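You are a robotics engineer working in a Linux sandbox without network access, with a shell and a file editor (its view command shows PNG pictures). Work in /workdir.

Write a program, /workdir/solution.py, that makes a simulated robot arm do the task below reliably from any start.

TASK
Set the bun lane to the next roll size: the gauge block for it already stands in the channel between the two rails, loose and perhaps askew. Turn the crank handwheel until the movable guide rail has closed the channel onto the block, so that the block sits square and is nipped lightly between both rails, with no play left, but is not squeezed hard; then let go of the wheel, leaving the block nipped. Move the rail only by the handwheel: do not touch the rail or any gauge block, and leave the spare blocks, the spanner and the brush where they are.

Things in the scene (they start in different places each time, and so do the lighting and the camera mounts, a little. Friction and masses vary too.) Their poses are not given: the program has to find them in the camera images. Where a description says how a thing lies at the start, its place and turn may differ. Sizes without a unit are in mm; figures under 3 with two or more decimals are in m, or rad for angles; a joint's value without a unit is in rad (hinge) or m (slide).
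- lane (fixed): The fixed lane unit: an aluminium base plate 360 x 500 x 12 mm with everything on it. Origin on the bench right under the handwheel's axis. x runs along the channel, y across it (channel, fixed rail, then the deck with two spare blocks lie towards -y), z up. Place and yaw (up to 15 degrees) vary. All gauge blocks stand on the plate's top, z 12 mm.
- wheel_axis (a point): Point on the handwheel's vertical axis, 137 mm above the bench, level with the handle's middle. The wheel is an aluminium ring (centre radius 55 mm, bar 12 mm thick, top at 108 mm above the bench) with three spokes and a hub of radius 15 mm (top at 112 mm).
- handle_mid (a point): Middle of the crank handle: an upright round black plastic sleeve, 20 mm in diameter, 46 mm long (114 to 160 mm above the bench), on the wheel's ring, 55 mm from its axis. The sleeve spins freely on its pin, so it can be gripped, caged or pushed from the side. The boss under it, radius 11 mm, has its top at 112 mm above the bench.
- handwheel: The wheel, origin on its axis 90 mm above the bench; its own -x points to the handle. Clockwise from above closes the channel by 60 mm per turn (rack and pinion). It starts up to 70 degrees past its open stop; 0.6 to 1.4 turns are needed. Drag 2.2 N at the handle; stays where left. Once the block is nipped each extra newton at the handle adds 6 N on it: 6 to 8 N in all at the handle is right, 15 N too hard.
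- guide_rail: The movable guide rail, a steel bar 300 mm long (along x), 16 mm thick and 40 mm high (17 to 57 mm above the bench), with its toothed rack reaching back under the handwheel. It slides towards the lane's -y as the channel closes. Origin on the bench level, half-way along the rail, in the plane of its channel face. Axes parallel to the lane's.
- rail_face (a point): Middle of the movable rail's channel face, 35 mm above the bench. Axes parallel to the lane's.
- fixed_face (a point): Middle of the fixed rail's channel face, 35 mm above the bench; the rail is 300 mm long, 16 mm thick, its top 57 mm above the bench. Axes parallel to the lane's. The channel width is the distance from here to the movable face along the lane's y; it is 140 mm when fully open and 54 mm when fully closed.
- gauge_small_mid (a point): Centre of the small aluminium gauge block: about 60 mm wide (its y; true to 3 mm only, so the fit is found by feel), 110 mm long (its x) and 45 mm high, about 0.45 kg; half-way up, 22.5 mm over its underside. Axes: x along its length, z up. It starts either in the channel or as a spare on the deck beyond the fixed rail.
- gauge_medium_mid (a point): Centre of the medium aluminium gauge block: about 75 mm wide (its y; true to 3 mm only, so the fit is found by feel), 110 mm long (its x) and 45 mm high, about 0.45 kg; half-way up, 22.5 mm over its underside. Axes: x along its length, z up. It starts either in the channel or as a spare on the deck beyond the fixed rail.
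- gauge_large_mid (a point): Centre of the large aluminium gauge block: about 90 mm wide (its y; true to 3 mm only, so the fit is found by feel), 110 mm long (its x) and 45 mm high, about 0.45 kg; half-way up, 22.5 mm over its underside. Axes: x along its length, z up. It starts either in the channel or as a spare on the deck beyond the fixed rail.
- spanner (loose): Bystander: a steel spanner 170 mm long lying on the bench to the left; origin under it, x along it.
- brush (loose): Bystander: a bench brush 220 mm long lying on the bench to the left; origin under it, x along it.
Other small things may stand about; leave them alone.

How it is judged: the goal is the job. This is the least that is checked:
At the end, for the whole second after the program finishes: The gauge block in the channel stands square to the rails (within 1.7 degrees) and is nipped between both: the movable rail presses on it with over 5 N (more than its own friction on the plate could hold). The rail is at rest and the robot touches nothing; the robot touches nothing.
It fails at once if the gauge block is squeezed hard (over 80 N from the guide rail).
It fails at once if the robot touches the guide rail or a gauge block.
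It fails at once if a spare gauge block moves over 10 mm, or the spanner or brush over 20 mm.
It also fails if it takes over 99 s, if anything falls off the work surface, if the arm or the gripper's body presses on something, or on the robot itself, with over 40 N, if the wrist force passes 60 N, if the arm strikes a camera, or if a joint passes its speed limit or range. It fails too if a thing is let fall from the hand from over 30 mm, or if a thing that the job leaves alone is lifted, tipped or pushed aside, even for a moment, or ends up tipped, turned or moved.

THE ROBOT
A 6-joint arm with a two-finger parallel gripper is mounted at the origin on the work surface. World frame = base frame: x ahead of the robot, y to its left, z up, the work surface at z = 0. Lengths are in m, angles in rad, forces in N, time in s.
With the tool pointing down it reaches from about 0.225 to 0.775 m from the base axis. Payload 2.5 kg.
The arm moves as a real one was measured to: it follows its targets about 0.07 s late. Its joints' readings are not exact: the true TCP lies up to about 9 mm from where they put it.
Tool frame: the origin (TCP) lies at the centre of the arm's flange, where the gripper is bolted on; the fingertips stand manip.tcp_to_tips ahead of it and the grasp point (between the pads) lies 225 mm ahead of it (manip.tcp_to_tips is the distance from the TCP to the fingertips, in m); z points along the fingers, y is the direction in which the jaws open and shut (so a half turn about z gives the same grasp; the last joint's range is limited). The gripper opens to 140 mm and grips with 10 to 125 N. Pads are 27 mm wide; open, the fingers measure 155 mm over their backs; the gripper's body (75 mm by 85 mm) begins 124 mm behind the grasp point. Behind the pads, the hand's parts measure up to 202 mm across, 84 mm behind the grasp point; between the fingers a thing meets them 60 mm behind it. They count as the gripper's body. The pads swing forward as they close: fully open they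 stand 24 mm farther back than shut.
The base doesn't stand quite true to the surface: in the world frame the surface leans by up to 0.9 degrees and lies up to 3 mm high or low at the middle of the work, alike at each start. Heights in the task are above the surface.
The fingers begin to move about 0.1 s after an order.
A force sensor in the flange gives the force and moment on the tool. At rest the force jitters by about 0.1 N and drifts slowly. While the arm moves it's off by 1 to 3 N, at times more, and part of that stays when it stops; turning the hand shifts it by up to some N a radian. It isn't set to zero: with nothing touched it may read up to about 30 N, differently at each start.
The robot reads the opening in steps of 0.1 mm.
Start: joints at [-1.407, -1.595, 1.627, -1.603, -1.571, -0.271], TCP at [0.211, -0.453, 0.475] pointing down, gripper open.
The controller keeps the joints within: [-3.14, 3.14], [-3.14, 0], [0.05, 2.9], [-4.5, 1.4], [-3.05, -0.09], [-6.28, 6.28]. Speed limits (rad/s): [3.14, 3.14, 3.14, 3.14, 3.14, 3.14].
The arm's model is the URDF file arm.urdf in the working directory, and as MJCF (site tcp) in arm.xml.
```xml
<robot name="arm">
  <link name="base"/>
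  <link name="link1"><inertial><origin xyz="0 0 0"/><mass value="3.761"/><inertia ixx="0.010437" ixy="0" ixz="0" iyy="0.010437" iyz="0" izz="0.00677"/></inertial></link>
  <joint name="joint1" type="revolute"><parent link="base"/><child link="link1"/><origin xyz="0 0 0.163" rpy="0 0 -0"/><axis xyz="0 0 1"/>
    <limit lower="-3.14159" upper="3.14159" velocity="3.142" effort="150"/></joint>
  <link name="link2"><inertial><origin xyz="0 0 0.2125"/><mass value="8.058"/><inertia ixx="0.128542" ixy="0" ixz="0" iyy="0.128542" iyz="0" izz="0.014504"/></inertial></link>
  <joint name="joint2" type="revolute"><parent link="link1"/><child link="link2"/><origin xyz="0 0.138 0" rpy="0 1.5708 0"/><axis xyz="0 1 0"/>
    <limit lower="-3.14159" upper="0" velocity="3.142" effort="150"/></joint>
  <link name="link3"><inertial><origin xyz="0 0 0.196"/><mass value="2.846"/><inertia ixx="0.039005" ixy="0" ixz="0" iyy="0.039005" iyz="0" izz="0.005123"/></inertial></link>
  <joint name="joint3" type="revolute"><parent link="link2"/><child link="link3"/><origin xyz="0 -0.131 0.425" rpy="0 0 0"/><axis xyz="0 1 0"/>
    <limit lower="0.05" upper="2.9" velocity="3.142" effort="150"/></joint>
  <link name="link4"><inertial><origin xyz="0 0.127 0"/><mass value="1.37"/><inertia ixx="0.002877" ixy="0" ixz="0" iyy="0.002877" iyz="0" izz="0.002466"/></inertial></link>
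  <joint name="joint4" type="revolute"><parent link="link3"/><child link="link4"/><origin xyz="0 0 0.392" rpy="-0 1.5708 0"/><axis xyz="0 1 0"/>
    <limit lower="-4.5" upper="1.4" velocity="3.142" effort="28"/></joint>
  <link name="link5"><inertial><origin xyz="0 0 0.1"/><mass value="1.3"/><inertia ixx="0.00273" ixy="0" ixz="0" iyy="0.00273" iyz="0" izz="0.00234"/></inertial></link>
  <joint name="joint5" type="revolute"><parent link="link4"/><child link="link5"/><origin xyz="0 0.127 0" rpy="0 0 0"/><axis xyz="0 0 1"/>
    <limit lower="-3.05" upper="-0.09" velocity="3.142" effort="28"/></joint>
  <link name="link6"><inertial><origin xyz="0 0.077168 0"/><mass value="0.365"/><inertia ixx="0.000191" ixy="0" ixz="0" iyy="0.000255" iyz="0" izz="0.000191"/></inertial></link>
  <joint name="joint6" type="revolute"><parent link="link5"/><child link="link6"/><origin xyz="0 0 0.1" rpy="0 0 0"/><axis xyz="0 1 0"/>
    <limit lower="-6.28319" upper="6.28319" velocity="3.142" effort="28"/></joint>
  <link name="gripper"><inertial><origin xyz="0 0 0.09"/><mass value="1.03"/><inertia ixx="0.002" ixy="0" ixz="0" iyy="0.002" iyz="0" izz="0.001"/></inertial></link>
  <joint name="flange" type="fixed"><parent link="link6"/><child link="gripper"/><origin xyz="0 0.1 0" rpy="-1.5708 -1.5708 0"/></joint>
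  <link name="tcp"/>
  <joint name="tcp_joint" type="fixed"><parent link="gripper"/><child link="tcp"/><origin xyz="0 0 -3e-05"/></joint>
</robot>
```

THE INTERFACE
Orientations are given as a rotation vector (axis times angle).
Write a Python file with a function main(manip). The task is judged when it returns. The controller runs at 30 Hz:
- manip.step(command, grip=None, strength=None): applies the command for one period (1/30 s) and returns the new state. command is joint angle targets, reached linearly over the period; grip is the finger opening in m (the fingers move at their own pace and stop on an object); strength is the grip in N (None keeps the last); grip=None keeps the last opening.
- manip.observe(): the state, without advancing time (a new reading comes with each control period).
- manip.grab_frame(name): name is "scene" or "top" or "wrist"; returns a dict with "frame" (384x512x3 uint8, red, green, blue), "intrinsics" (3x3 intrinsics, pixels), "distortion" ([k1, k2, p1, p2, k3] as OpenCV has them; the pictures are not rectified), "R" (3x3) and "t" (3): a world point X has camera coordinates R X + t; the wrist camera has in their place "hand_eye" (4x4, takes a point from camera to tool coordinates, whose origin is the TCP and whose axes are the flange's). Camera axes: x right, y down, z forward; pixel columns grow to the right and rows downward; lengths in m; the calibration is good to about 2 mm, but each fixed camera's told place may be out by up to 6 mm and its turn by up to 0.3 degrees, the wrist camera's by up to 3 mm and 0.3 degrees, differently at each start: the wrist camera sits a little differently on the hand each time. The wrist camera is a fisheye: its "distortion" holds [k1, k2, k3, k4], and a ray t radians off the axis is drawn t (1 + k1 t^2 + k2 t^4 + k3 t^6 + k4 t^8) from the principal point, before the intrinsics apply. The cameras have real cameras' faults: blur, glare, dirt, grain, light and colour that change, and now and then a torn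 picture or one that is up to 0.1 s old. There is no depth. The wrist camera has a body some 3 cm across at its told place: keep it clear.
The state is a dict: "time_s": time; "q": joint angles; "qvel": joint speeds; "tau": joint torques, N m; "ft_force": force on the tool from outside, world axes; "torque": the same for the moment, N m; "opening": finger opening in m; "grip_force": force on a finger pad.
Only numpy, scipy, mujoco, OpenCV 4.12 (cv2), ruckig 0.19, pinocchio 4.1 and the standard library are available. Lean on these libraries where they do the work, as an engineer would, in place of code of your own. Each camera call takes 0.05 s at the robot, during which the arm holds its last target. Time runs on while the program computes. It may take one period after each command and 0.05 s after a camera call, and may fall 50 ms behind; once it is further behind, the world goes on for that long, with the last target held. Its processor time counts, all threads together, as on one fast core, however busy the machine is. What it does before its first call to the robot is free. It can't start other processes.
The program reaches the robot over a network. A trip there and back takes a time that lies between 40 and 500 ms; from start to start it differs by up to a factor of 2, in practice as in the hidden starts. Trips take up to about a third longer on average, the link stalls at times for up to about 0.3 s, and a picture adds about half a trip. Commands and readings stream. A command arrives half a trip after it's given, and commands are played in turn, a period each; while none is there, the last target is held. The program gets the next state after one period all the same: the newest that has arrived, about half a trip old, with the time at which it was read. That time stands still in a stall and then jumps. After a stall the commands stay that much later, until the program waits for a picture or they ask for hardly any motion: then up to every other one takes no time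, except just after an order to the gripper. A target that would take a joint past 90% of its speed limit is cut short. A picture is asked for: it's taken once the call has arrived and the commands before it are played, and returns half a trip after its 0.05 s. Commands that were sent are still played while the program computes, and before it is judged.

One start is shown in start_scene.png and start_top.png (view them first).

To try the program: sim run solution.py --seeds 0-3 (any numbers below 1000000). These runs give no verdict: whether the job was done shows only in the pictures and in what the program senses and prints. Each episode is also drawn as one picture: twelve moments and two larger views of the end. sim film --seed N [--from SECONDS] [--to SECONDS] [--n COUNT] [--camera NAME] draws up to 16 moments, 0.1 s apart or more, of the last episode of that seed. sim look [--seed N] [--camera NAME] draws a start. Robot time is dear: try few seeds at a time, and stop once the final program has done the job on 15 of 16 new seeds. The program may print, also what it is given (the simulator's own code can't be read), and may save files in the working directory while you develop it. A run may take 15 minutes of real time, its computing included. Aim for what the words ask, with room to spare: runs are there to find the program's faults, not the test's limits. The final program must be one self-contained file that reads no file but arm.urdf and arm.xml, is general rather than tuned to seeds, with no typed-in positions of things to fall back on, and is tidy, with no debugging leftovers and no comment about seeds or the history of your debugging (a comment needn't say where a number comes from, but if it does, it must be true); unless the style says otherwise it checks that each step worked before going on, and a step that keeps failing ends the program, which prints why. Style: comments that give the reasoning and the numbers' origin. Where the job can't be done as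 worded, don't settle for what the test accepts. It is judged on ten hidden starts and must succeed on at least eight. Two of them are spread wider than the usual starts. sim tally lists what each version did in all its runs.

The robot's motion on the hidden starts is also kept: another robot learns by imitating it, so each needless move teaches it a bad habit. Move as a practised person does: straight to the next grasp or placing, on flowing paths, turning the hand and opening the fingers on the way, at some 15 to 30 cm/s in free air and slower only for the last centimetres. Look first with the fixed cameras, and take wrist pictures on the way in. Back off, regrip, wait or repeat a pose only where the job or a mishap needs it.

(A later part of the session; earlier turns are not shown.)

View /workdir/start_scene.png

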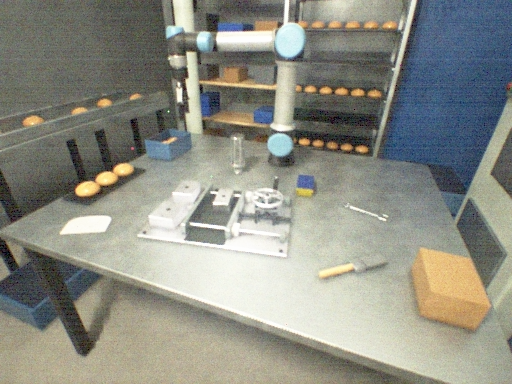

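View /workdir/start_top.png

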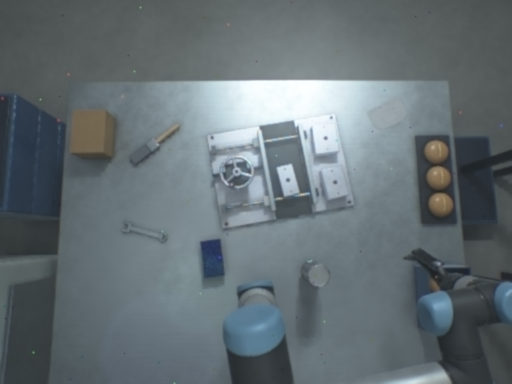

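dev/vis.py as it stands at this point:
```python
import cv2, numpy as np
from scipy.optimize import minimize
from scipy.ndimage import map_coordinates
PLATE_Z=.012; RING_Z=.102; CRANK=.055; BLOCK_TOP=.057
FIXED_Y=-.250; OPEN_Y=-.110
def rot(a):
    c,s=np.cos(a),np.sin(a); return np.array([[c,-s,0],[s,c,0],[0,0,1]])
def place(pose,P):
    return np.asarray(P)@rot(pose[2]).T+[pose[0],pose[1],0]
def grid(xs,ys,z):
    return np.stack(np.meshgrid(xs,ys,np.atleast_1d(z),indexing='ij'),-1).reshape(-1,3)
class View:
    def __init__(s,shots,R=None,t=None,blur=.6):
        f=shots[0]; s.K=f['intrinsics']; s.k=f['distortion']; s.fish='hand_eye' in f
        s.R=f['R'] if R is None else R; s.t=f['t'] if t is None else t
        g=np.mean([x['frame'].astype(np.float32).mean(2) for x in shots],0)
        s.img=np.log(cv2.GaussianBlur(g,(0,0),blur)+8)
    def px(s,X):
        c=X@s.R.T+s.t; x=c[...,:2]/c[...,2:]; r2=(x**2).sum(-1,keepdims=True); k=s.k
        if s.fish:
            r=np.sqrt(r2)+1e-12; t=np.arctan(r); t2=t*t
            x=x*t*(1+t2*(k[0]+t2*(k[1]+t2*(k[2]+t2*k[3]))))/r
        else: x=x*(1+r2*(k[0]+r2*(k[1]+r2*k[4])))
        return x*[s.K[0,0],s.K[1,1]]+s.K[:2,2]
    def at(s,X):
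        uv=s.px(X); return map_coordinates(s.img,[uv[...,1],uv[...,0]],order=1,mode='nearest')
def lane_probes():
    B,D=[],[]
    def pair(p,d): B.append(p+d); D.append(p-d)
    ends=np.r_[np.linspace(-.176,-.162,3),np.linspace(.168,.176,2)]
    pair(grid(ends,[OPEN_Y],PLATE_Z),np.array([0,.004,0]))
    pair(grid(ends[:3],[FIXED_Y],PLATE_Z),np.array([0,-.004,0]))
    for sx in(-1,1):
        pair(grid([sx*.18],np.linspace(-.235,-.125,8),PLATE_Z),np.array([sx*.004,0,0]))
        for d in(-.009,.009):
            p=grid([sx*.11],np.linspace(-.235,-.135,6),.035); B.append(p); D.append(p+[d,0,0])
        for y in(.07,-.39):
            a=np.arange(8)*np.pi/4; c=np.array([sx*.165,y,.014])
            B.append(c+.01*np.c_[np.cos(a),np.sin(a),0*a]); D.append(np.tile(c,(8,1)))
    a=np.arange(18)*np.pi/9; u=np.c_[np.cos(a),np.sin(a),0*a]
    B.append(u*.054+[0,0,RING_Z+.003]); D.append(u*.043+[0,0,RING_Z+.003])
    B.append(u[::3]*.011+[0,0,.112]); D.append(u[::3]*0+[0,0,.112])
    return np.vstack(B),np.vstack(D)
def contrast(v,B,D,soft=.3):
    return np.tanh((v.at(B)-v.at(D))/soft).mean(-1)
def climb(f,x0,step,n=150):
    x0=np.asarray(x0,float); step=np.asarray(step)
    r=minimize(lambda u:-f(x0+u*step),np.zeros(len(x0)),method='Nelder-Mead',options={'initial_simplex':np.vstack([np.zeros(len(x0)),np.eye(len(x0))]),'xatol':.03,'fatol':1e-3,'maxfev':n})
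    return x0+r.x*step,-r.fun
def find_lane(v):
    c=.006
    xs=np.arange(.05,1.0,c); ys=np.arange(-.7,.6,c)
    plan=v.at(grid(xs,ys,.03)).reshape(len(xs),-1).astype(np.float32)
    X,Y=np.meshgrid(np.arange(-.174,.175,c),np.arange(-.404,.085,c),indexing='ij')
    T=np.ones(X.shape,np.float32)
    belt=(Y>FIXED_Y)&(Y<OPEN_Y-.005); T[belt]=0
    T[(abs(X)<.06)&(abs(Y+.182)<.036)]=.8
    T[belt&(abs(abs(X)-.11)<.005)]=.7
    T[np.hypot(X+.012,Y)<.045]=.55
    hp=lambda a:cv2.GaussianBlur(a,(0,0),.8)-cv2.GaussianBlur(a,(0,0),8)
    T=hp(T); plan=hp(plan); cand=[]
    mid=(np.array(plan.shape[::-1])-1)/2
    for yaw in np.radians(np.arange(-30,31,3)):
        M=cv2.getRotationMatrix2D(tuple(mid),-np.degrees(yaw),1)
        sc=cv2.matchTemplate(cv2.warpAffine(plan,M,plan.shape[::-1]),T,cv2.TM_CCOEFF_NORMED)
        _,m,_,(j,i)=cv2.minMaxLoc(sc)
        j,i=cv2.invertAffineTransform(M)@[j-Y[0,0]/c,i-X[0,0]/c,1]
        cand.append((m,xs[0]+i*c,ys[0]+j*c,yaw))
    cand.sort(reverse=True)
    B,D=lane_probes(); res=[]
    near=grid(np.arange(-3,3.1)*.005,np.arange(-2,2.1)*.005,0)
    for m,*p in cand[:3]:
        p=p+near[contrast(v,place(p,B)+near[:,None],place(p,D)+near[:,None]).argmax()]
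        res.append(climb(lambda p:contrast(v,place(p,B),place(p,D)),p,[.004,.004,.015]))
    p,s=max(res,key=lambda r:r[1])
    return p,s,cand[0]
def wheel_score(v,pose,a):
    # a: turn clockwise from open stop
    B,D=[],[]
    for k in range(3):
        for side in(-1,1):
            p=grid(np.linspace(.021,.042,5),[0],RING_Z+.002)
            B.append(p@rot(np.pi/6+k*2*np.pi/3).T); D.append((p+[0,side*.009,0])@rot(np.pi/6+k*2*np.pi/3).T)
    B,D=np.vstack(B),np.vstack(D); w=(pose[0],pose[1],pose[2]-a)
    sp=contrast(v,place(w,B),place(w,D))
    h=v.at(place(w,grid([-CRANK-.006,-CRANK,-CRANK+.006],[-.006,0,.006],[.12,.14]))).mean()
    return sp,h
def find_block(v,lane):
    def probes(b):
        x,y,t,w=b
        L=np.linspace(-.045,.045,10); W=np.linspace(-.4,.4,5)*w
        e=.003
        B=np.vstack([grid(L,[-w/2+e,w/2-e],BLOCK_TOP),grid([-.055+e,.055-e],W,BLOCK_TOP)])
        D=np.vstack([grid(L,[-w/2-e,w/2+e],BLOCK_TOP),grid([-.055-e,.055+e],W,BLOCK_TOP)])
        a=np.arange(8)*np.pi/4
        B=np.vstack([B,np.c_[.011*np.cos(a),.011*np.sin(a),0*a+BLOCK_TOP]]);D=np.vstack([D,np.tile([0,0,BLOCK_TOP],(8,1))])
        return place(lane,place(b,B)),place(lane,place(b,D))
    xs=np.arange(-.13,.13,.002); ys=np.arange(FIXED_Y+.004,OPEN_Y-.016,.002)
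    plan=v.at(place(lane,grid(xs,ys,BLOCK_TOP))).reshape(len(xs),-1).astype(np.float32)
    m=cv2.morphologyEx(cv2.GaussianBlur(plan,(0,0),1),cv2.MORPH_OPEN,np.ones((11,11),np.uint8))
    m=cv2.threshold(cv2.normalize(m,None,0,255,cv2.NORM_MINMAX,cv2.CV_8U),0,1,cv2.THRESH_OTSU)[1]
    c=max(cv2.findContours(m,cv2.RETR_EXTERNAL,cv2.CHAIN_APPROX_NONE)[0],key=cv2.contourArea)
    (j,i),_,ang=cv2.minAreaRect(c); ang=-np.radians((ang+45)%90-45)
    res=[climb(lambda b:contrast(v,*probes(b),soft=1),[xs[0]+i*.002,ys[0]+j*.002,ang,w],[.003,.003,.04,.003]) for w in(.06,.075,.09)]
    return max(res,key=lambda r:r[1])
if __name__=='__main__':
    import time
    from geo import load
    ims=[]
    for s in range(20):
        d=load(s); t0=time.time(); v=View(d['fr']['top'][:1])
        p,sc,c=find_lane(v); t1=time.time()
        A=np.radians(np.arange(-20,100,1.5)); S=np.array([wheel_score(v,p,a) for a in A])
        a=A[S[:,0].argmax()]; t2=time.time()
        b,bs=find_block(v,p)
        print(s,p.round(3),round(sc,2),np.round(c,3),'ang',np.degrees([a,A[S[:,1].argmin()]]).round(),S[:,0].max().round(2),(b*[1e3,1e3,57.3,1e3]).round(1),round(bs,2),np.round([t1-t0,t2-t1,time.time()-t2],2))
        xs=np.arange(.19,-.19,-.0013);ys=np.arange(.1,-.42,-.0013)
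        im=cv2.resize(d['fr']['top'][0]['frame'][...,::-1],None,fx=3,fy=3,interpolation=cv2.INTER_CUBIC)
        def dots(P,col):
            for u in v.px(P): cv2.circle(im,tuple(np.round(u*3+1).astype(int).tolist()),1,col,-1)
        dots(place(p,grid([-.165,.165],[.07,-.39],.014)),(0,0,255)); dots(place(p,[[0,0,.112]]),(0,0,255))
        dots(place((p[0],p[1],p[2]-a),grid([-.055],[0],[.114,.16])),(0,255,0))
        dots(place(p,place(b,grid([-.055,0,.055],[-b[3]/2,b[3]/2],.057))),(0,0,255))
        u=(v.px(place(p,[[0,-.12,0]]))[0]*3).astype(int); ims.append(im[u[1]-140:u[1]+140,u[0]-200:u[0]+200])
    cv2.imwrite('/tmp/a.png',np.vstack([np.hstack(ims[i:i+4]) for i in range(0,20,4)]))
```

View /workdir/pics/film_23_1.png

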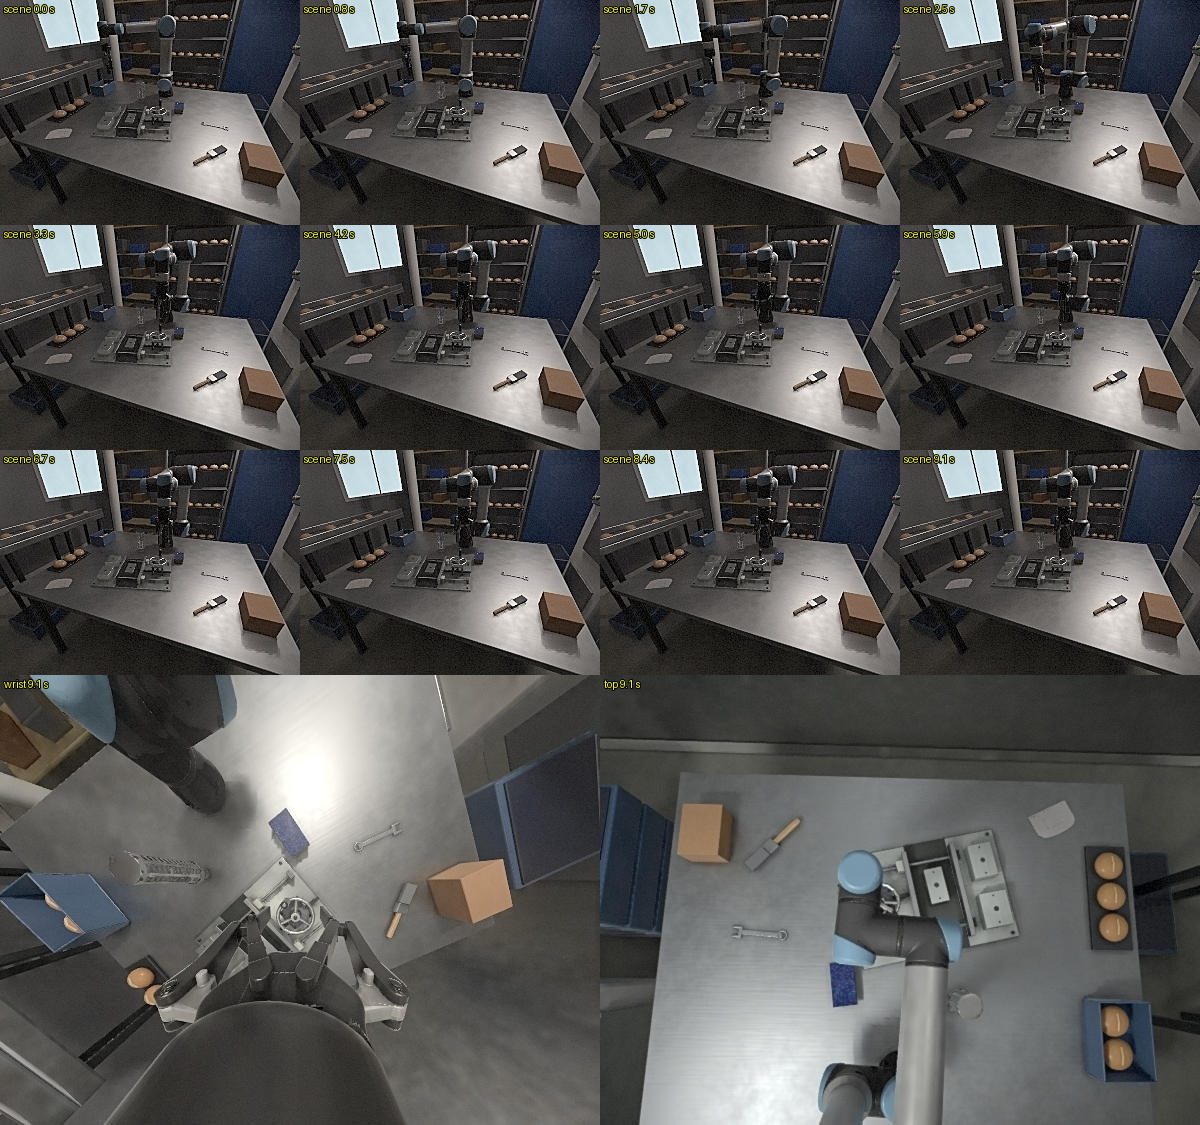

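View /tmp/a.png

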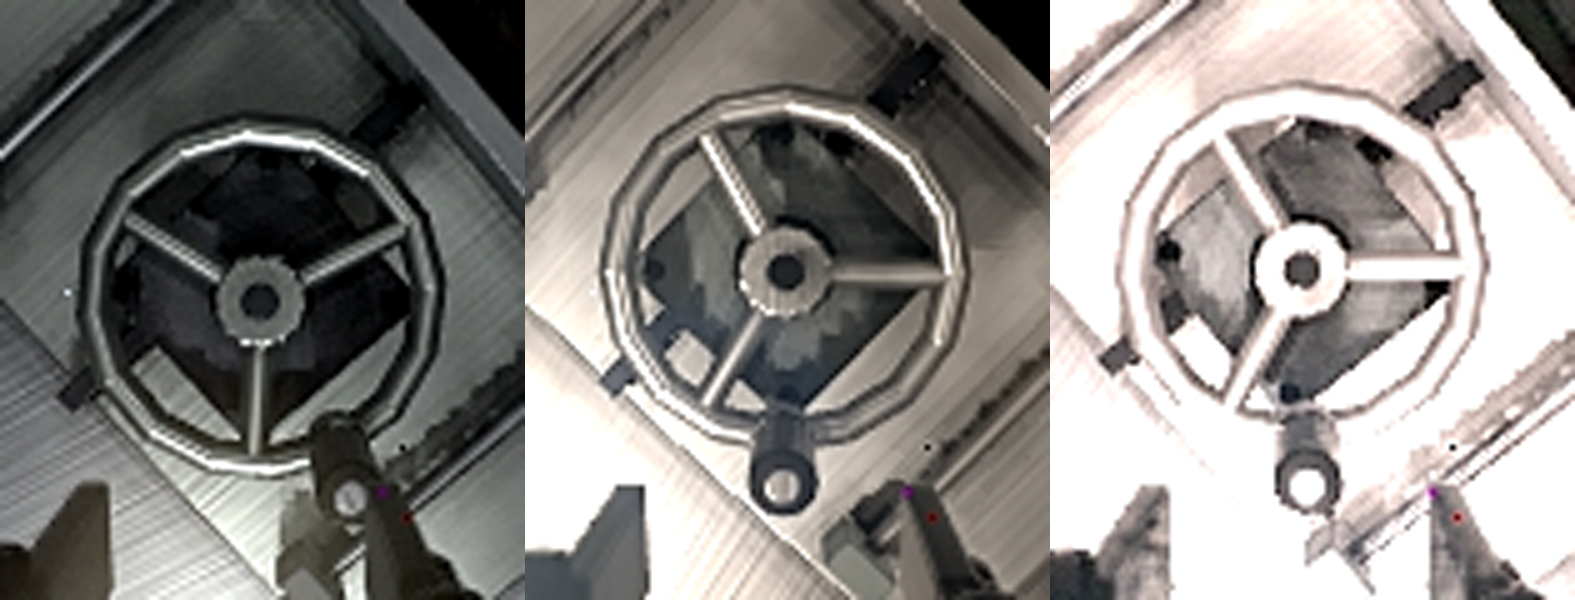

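```bash
cd /workdir; python - <<'E'
s=open('dev/vis.py').read()
a=s.index("    B,D=lane_probes(); res=[]"); b=s.index("    return p,s,cand[0]")
s=s[:a]+"""    B,D=lane_probes(); m,x,y,yaw=cand[0]
    mid=place((x,y,yaw),[0,-.18,0]); res=[]
    for t in yaw+np.radians(np.arange(-6,6.1,1.5)):
        p=mid-rot(t)@[0,-.18,0]+[0,0,t]
        near=grid(np.arange(-10,10.1)*.004,np.arange(-3,3.1)*.004,0)@rot(t).T
        sc=contrast(v,place(p,B)+near[:,None],place(p,D)+near[:,None])
        res.append((p+near[sc.argmax()],sc.max()))
    p,s=climb(lambda p:contrast(v,place(p,B),place(p,D)),max(res,key=lambda r:r[1])[0],[.002,.002,.008])
"""+s[b:]
s=s.replace("def find_block","""def circle(r,z,n,c=(0,0)):
    a=np.arange(n)*2*np.pi/n; return np.c_[c[0]+r*np.cos(a),c[1]+r*np.sin(a),np.full(n,z)]
def wheel_probes():
    B=[circle(.009,.112,12),circle(.0125,.112,12),circle(.054,.106,24),circle(.056,.106,24),circle(.003,.16,12,(-CRANK,0))]
    D=[circle(.003,.112,12),circle(.0175,.112,12),circle(.0475,.102,24),circle(.0615,.102,24),circle(.008,.16,12,(-CRANK,0))]
    for k in range(3):
        for side in(-1,1):
            p=grid(np.linspace(.021,.042,5),[0],RING_Z+.002); R=rot(np.pi/6+k*2*np.pi/3)
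            B.append(p@R.T); D.append((p+[0,side*.006,0])@R.T)
    return np.vstack(B),np.vstack(D)
def refine_wheel(v,w):
    B,D=wheel_probes(); near=grid(np.arange(-12,12.1)*.002,np.arange(-12,12.1)*.002,0)
    sc=contrast(v,place(w,B)+near[:,None],place(w,D)+near[:,None])
    w=w+near[sc.argmax()]
    return climb(lambda p:contrast(v,place(p,B)+[0,0,p[3]],place(p,D)+[0,0,p[3]]),np.r_[w,0],[.001,.001,.02,.004],300)
def find_block""")
open('dev/vis.py','w').write(s)
E
cd dev; python vis.py | cut -c1-170; cd ..
cat > dev/e2.py <<'E'
import pickle
def main(manip):
    arm=Arm(); q=manip.observe()['q']
    f=manip.grab_frame('top'); v=View([f]); p,sc,_=find_lane(v)
    A=np.radians(np.arange(-20,100,1.5)); a=A[np.argmax([wheel_score(v,p,a)[0] for a in A])]
    b,_=find_block(v,p); w=min((.06,.075,.09),key=lambda w:abs(w+.002-b[3]))
    log=[]; out={'top':f,'lane':p,'a':a,'log':log}
    q=glide(manip,q,arm.ik(place(p,[0,-.071,.45]),p[2]+np.pi/2,q),3.2,.14,log); glide(manip,q,q,.2,None,log)
    g=manip.grab_frame('wrist'); x,R=arm.fk(q); T=np.eye(4); T[:3,:3]=R; T[:3,3]=x; T=np.linalg.inv(T@g['hand_eye'])
    out['wrist']=g; out['T']=T
    W,ws=refine_wheel(View([g],T[:3,:3],T[:3,3]),np.array([p[0],p[1],p[2]-a]))
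    print(p,sc,np.degrees(a),b,'wrist',W,ws,np.degrees(p[2]-W[2]))
    if ws<.4: return
    a=p[2]-W[2]; gap=.044; sl=gap/2-.01
    def pose(a,z=.128+.242): return place((W[0],W[1],p[2]-a),[-CRANK,sl,z]),p[2]-a+np.pi
    a0=a-sl/CRANK
    q=glide(manip,q,arm.ik(*pose(a0,.42),q),1.3,gap,log)
    q=glide(manip,q,arm.ik(*pose(a0),q),.9,gap,log); glide(manip,q,q,.5,None,log)
    a1=(.14-w-.0045)/.06*2*np.pi; n=int((a1-a0)/1.3/DT); out.update(W=W,i0=len(log),a1=a1,w=w); out['A']=[]
    def go(a):
        nonlocal q
        q=arm.ik(*pose(a),q); st=manip.step(q); log.append((q,st)); out['A'].append(a)
        return -st['ft_force']@(rot(p[2]-a)[:,1])
    for i in range(1,n+1):
        u=i/n; go(a0+(a1-a0)*(3*u*u-2*u**3))
    a=a1; F=[go(a) for _ in range(15)]
    for i in range(600):
        a+=.004/CRANK*DT; F.append(go(a))
        if len(F)>45 and np.mean(F[-2:])-np.median(F[-60:])>3: break
    for i in range(45): go(a)
    for i in range(40): a-=.008/CRANK*DT; go(a)
    for i in range(15): go(a)
    q=glide(manip,q,arm.ik(*pose(a,.44),q),1,gap,log)
    pickle.dump(out,open('/workdir/dev/data/e_%d.pkl'%int(abs(f['t'][0])*1e7),'wb'))
E
(sed '/^if __name__/,$d' dev/vis.py; cat dev/arm.py dev/e2.py) > dev/run2.py; sim run dev/run2.py --seeds 0-2
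cat > dev/plot.py <<'E'
import cv2,numpy as np
def panel(x,ys,title,W=780,H=230,ylim=None):
    im=np.full((H,W,3),255,np.uint8); x=np.asarray(x,float)
    lo,hi=ylim or (min(np.min(y) for y in ys),max(np.max(y) for y in ys)+1e-9)
    X=lambda v:45+(v-x.min())/(np.ptp(x)+1e-9)*(W-55); Y=lambda v:H-18-(v-lo)/(hi-lo)*(H-36)
    def ticks(a,b):
        s=10**np.floor(np.log10((b-a)/4+1e-12)); s*=[k for k in(1,2,5,10) if (b-a)/(s*k)<11][0]; return np.arange(np.ceil(a/s)*s,b,s)
    for v in ticks(lo,hi): cv2.line(im,(45,int(Y(v))),(W,int(Y(v))),(220,)*3); cv2.putText(im,'%.4g'%round(v,6),(0,int(Y(v))+4),0,.4,(0,0,0))
    for v in ticks(x.min(),x.max()): cv2.line(im,(int(X(v)),15),(int(X(v)),H-18),(220,)*3); cv2.putText(im,'%.4g'%round(v,6),(int(X(v))-8,H-3),0,.4,(0,0,0))
    for y,c in zip(ys,[(0,0,220),(0,150,0),(220,0,0),(0,150,220),(150,0,150),(0,0,0)]):
        cv2.polylines(im,[np.c_[X(x),Y(np.clip(np.asarray(y),lo,hi))].astype(np.int32)],False,c,1,cv2.LINE_AA)
    cv2.putText(im,title,(50,12),0,.45,(0,0,0)); return im
E
cat > dev/p2.py <<'E'
import glob,pickle,sys
sys.path.insert(0,'dev')
from vis import *; from plot import *
exec(open('dev/arm.py').read()); arm=Arm(); cols=[]
for fn in sorted(glob.glob('dev/data/e_*'))[:3]:
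    o=pickle.load(open(fn,'rb')); L=o['log'][o['i0']-15:]; t=np.array([s['time_s'] for _,s in L])
    fk=[arm.fk(s['q']) for _,s in L]; R=np.array([r for _,r in fk])
    F=np.einsum('nji,nj->ni',R,[s['ft_force'] for _,s in L]); M=np.einsum('nji,nj->ni',R,[s['torque'] for _,s in L])
    Fw=np.array([s['ft_force'] for _,s in L]); print(fn,Fw[0],F[0],F[-1],Fw[-1])
    F-=F[:10].mean(0); M-=M[:10].mean(0)
    cols.append(np.vstack([panel(t,F.T,'F tool '+fn,W=600),panel(t,[M[:,1]/.228,-M[:,0]/.228,M[:,2]/.02],'M/L',W=600),panel(t,[[s['grip_force'] for _,s in L]],'grip',W=600),panel(t,[[s['opening']*1e3 for _,s in L]],'open',W=600),panel(t,[[s['q'][5] for _,s in L],[q[5] for q,_ in L]],'q6',W=600),cv2.resize(o['wrist']['frame'][...,::-1],(600,450))]))
cv2.imwrite('/tmp/a.png',np.hstack(cols))
E
python dev/p2.py
```

View /tmp/a.png

```text
0 [ 0.543 -0.048 -0.247] 0.88 [ 0.701  0.56  -0.058 -0.209] ang [38. 34.] 0.78 [  19.9 -185.3   -5.7   82.9] 0.6 [0.14 0.05 0.13]
1 [0.5   0.081 0.225] 0.83 [0.692 0.518 0.085 0.262] ang [13. 10.] 0.82 [  25.  -181.     0.7   61.6] 0.54 [0.09 0.06 0.18]
2 [ 0.575  0.13  -0.206] 0.82 [ 0.681  0.581  0.128 -0.209] ang [46. 38.] 0.69 [   5.1 -187.1    1.3   95.2] 0.63 [0.11 0.05 0.17]
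3 [0.548 0.135 0.042] 0.8 [0.655 0.544 0.131 0.052] ang [44. 37.] 0.78 [ -26.  -188.3    4.9   92.8] 0.59 [0.08 0.05 0.14]
4 [ 0.593  0.01  -0.211] 0.85 [ 0.764  0.601  0.004 -0.262] ang [64. 73.] 0.81 [   5.5 -188.2   -4.6   62. ] 0.56 [0.08 0.04 0.11]
5 [ 0.517  0.079 -0.113] 0.83 [ 0.692  0.514  0.078 -0.105] ang [34. 26.] 0.75 [ -27.9 -188.8   -3.1   82. ] 0.56 [0.07 0.05 0.13]
6 [ 0.515  0.031 -0.057] 0.88 [ 0.658  0.516  0.029 -0.052] ang [15. 18.] 0.84 [  29.4 -188.     3.    91.1] 0.57 [0.08 0.05 0.14]
7 [ 0.495  0.102 -0.137] 0.85 [ 0.74   0.499  0.1   -0.157] ang [43. 36.] 0.8 [ -12.2 -185.8    0.8   92.8] 0.6 [0.09 0.04 0.13]
8 [0.468 0.056 0.143] 0.89 [0.658 0.483 0.054 0.105] ang [40. 46.] 0.87 [  22.6 -188.2   -0.6   93.2] 0.6 [0.08 0.04 0.18]
9 [ 0.527 -0.058  0.136] 0.83 [ 0.641  0.556 -0.063  0.157] ang [49. 42.] 0.75 [  32.6 -188.8   -2.6   63.9] 0.56 [0.07 0.04 0.1 ]
10 [ 0.517 -0.053 -0.176] 0.85 [ 0.724  0.517 -0.055 -0.157] ang [10.  7.] 0.86 [   1.4 -190.8    5.4   91.4] 0.61 [0.07 0.05 0.16]
11 [ 0.602  0.008 -0.234] 0.75 [ 0.709  0.601  0.004 -0.262] ang [56. 78.] 0.69 [-2.180e+01 -1.853e+02  1.000e-01  7.890e+01] 0.38 [0.08 0.05 0.19]
12 [ 0.565  0.214 -0.163] 0.83 [ 0.662  0.572  0.216 -0.157] ang [63. 58.] 0.77 [   9.7 -172.6   -4.9   65.1] 0.62 [0.07 0.05 0.15]
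13 [ 0.613  0.145 -0.12 ] 0.76 [ 0.577  0.611  0.146 -0.105] ang [55. 50.] 0.71 [  49.2 -175.3   -3.6   62.5] 0.45 [0.07 0.04 0.14]
14 [0.553 0.121 0.185] 0.74 [0.627 0.57  0.115 0.157] ang [67. 66.] 0.72 [   8.  -187.9   -0.6   91.6] 0.54 [0.07 0.04 0.12]
15 [ 0.519  0.051 -0.227] 0.83 [ 0.721  0.53   0.042 -0.262] ang [37. -4.] 0.82 [   2.9 -190.6    3.7   80.6] 0.58 [0.09 0.05 0.17]
16 [ 0.612  0.102 -0.075] 0.81 [ 0.668  0.612  0.098 -0.105] ang [12. 13.] 0.67 [ -30.  -183.7  -12.4   62.5] 0.58 [0.08 0.05 0.14]
17 [ 0.532  0.06  -0.067] 0.84 [ 0.734  0.535  0.057 -0.105] ang [42. 40.] 0.76 [ -17.1 -188.6    1.4   84.3] 0.58 [0.08 0.05 0.16]
18 [ 0.634  0.085 -0.206] 0.83 [ 0.688  0.667  0.073 -0.209] ang [44. 85.] 0.79 [  28.4 -187.5    1.8   81.3] 0.57 [0.08 0.05 0.15]
19 [ 0.595  0.053 -0.218] 0.8 [ 0.708  0.595  0.051 -0.209] ang [31. 31.] 0.81 [ -12.  -185.8    0.2   62.4] 0.55 [0.1  0.07 0.16]
seed 0: ran (21.85 s, 0.11 s of it while the program computed)
  peaks (forces smoothed over 0.04 s; joint_speed as a share of its limit): {'wrist_N': 9.22, 'joint_speed': 0.57}
  printed:
    [ 0.54336478 -0.04836395 -0.24736209] 0.8780222535133362 38.5 [ 0.01986739 -0.18529504 -0.10005109  0.08294265] wrist [ 0.54472397 -0.0522338  -0.86570335 -0.00334319] 0.7614507675170898 35.42834451613014
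seed 1: ran (29.14 s, 0.28 s of it while the program computed)
  peaks (forces smoothed over 0.04 s; joint_speed as a share of its limit): {'wrist_N': 11.38, 'joint_speed': 0.67}
  printed:
    [0.49959446 0.08087059 0.22480536] 0.8287121653556824 13.0 [ 0.0249525  -0.18100052  0.012295    0.06162172] wrist [ 0.50381622  0.07042972  0.00671757 -0.00897542] 0.8426353335380554 12.495509906424708
seed 2: ran (26.59 s, 0.27 s of it while the program computed)
  peaks (forces smoothed over 0.04 s; joint_speed as a share of its limit): {'wrist_N': 11.62, 'joint_speed': 0.57}
  printed:
    [ 0.57532616  0.12973544 -0.20627154] 0.8217004537582397 46.0 [ 0.00514111 -0.18711457  0.02353308  0.09517422] wrist [ 0.57620973  0.12461162 -0.98885131 -0.00506262] 0.7461406588554382 44.83851755682114
seed 0 drawn, picture: /workdir/pics/film_26_0.png
seed 1 drawn, picture: /workdir/pics/film_26_1.png
seed 2 drawn, picture: /workdir/pics/film_26_2.png
3 run
dev/data/e_124311.pkl [-5.61882964 -4.45531804 -2.77174197] [ 6.46999357 -3.09030569  2.77359926] [ 0.56695475 -1.35937803  2.73388768] [-1.0549491   1.02590335 -2.73461019]
dev/data/e_246591.pkl [  3.85957294  -5.31515921 -11.93917261] [-6.29035191 -1.90928559 11.93637988] [-7.06650985 -1.66818377 11.61488218] [  5.73050246  -4.4675472  -11.61147064]
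dev/data/e_574588.pkl [-2.97187054 -1.49747548 -9.60283501] [ 1.08661628 -3.14193036  9.60397971] [ 3.97097922 -0.7251605   9.96242328] [-2.4130827  -3.23152911 -9.96386787]
```

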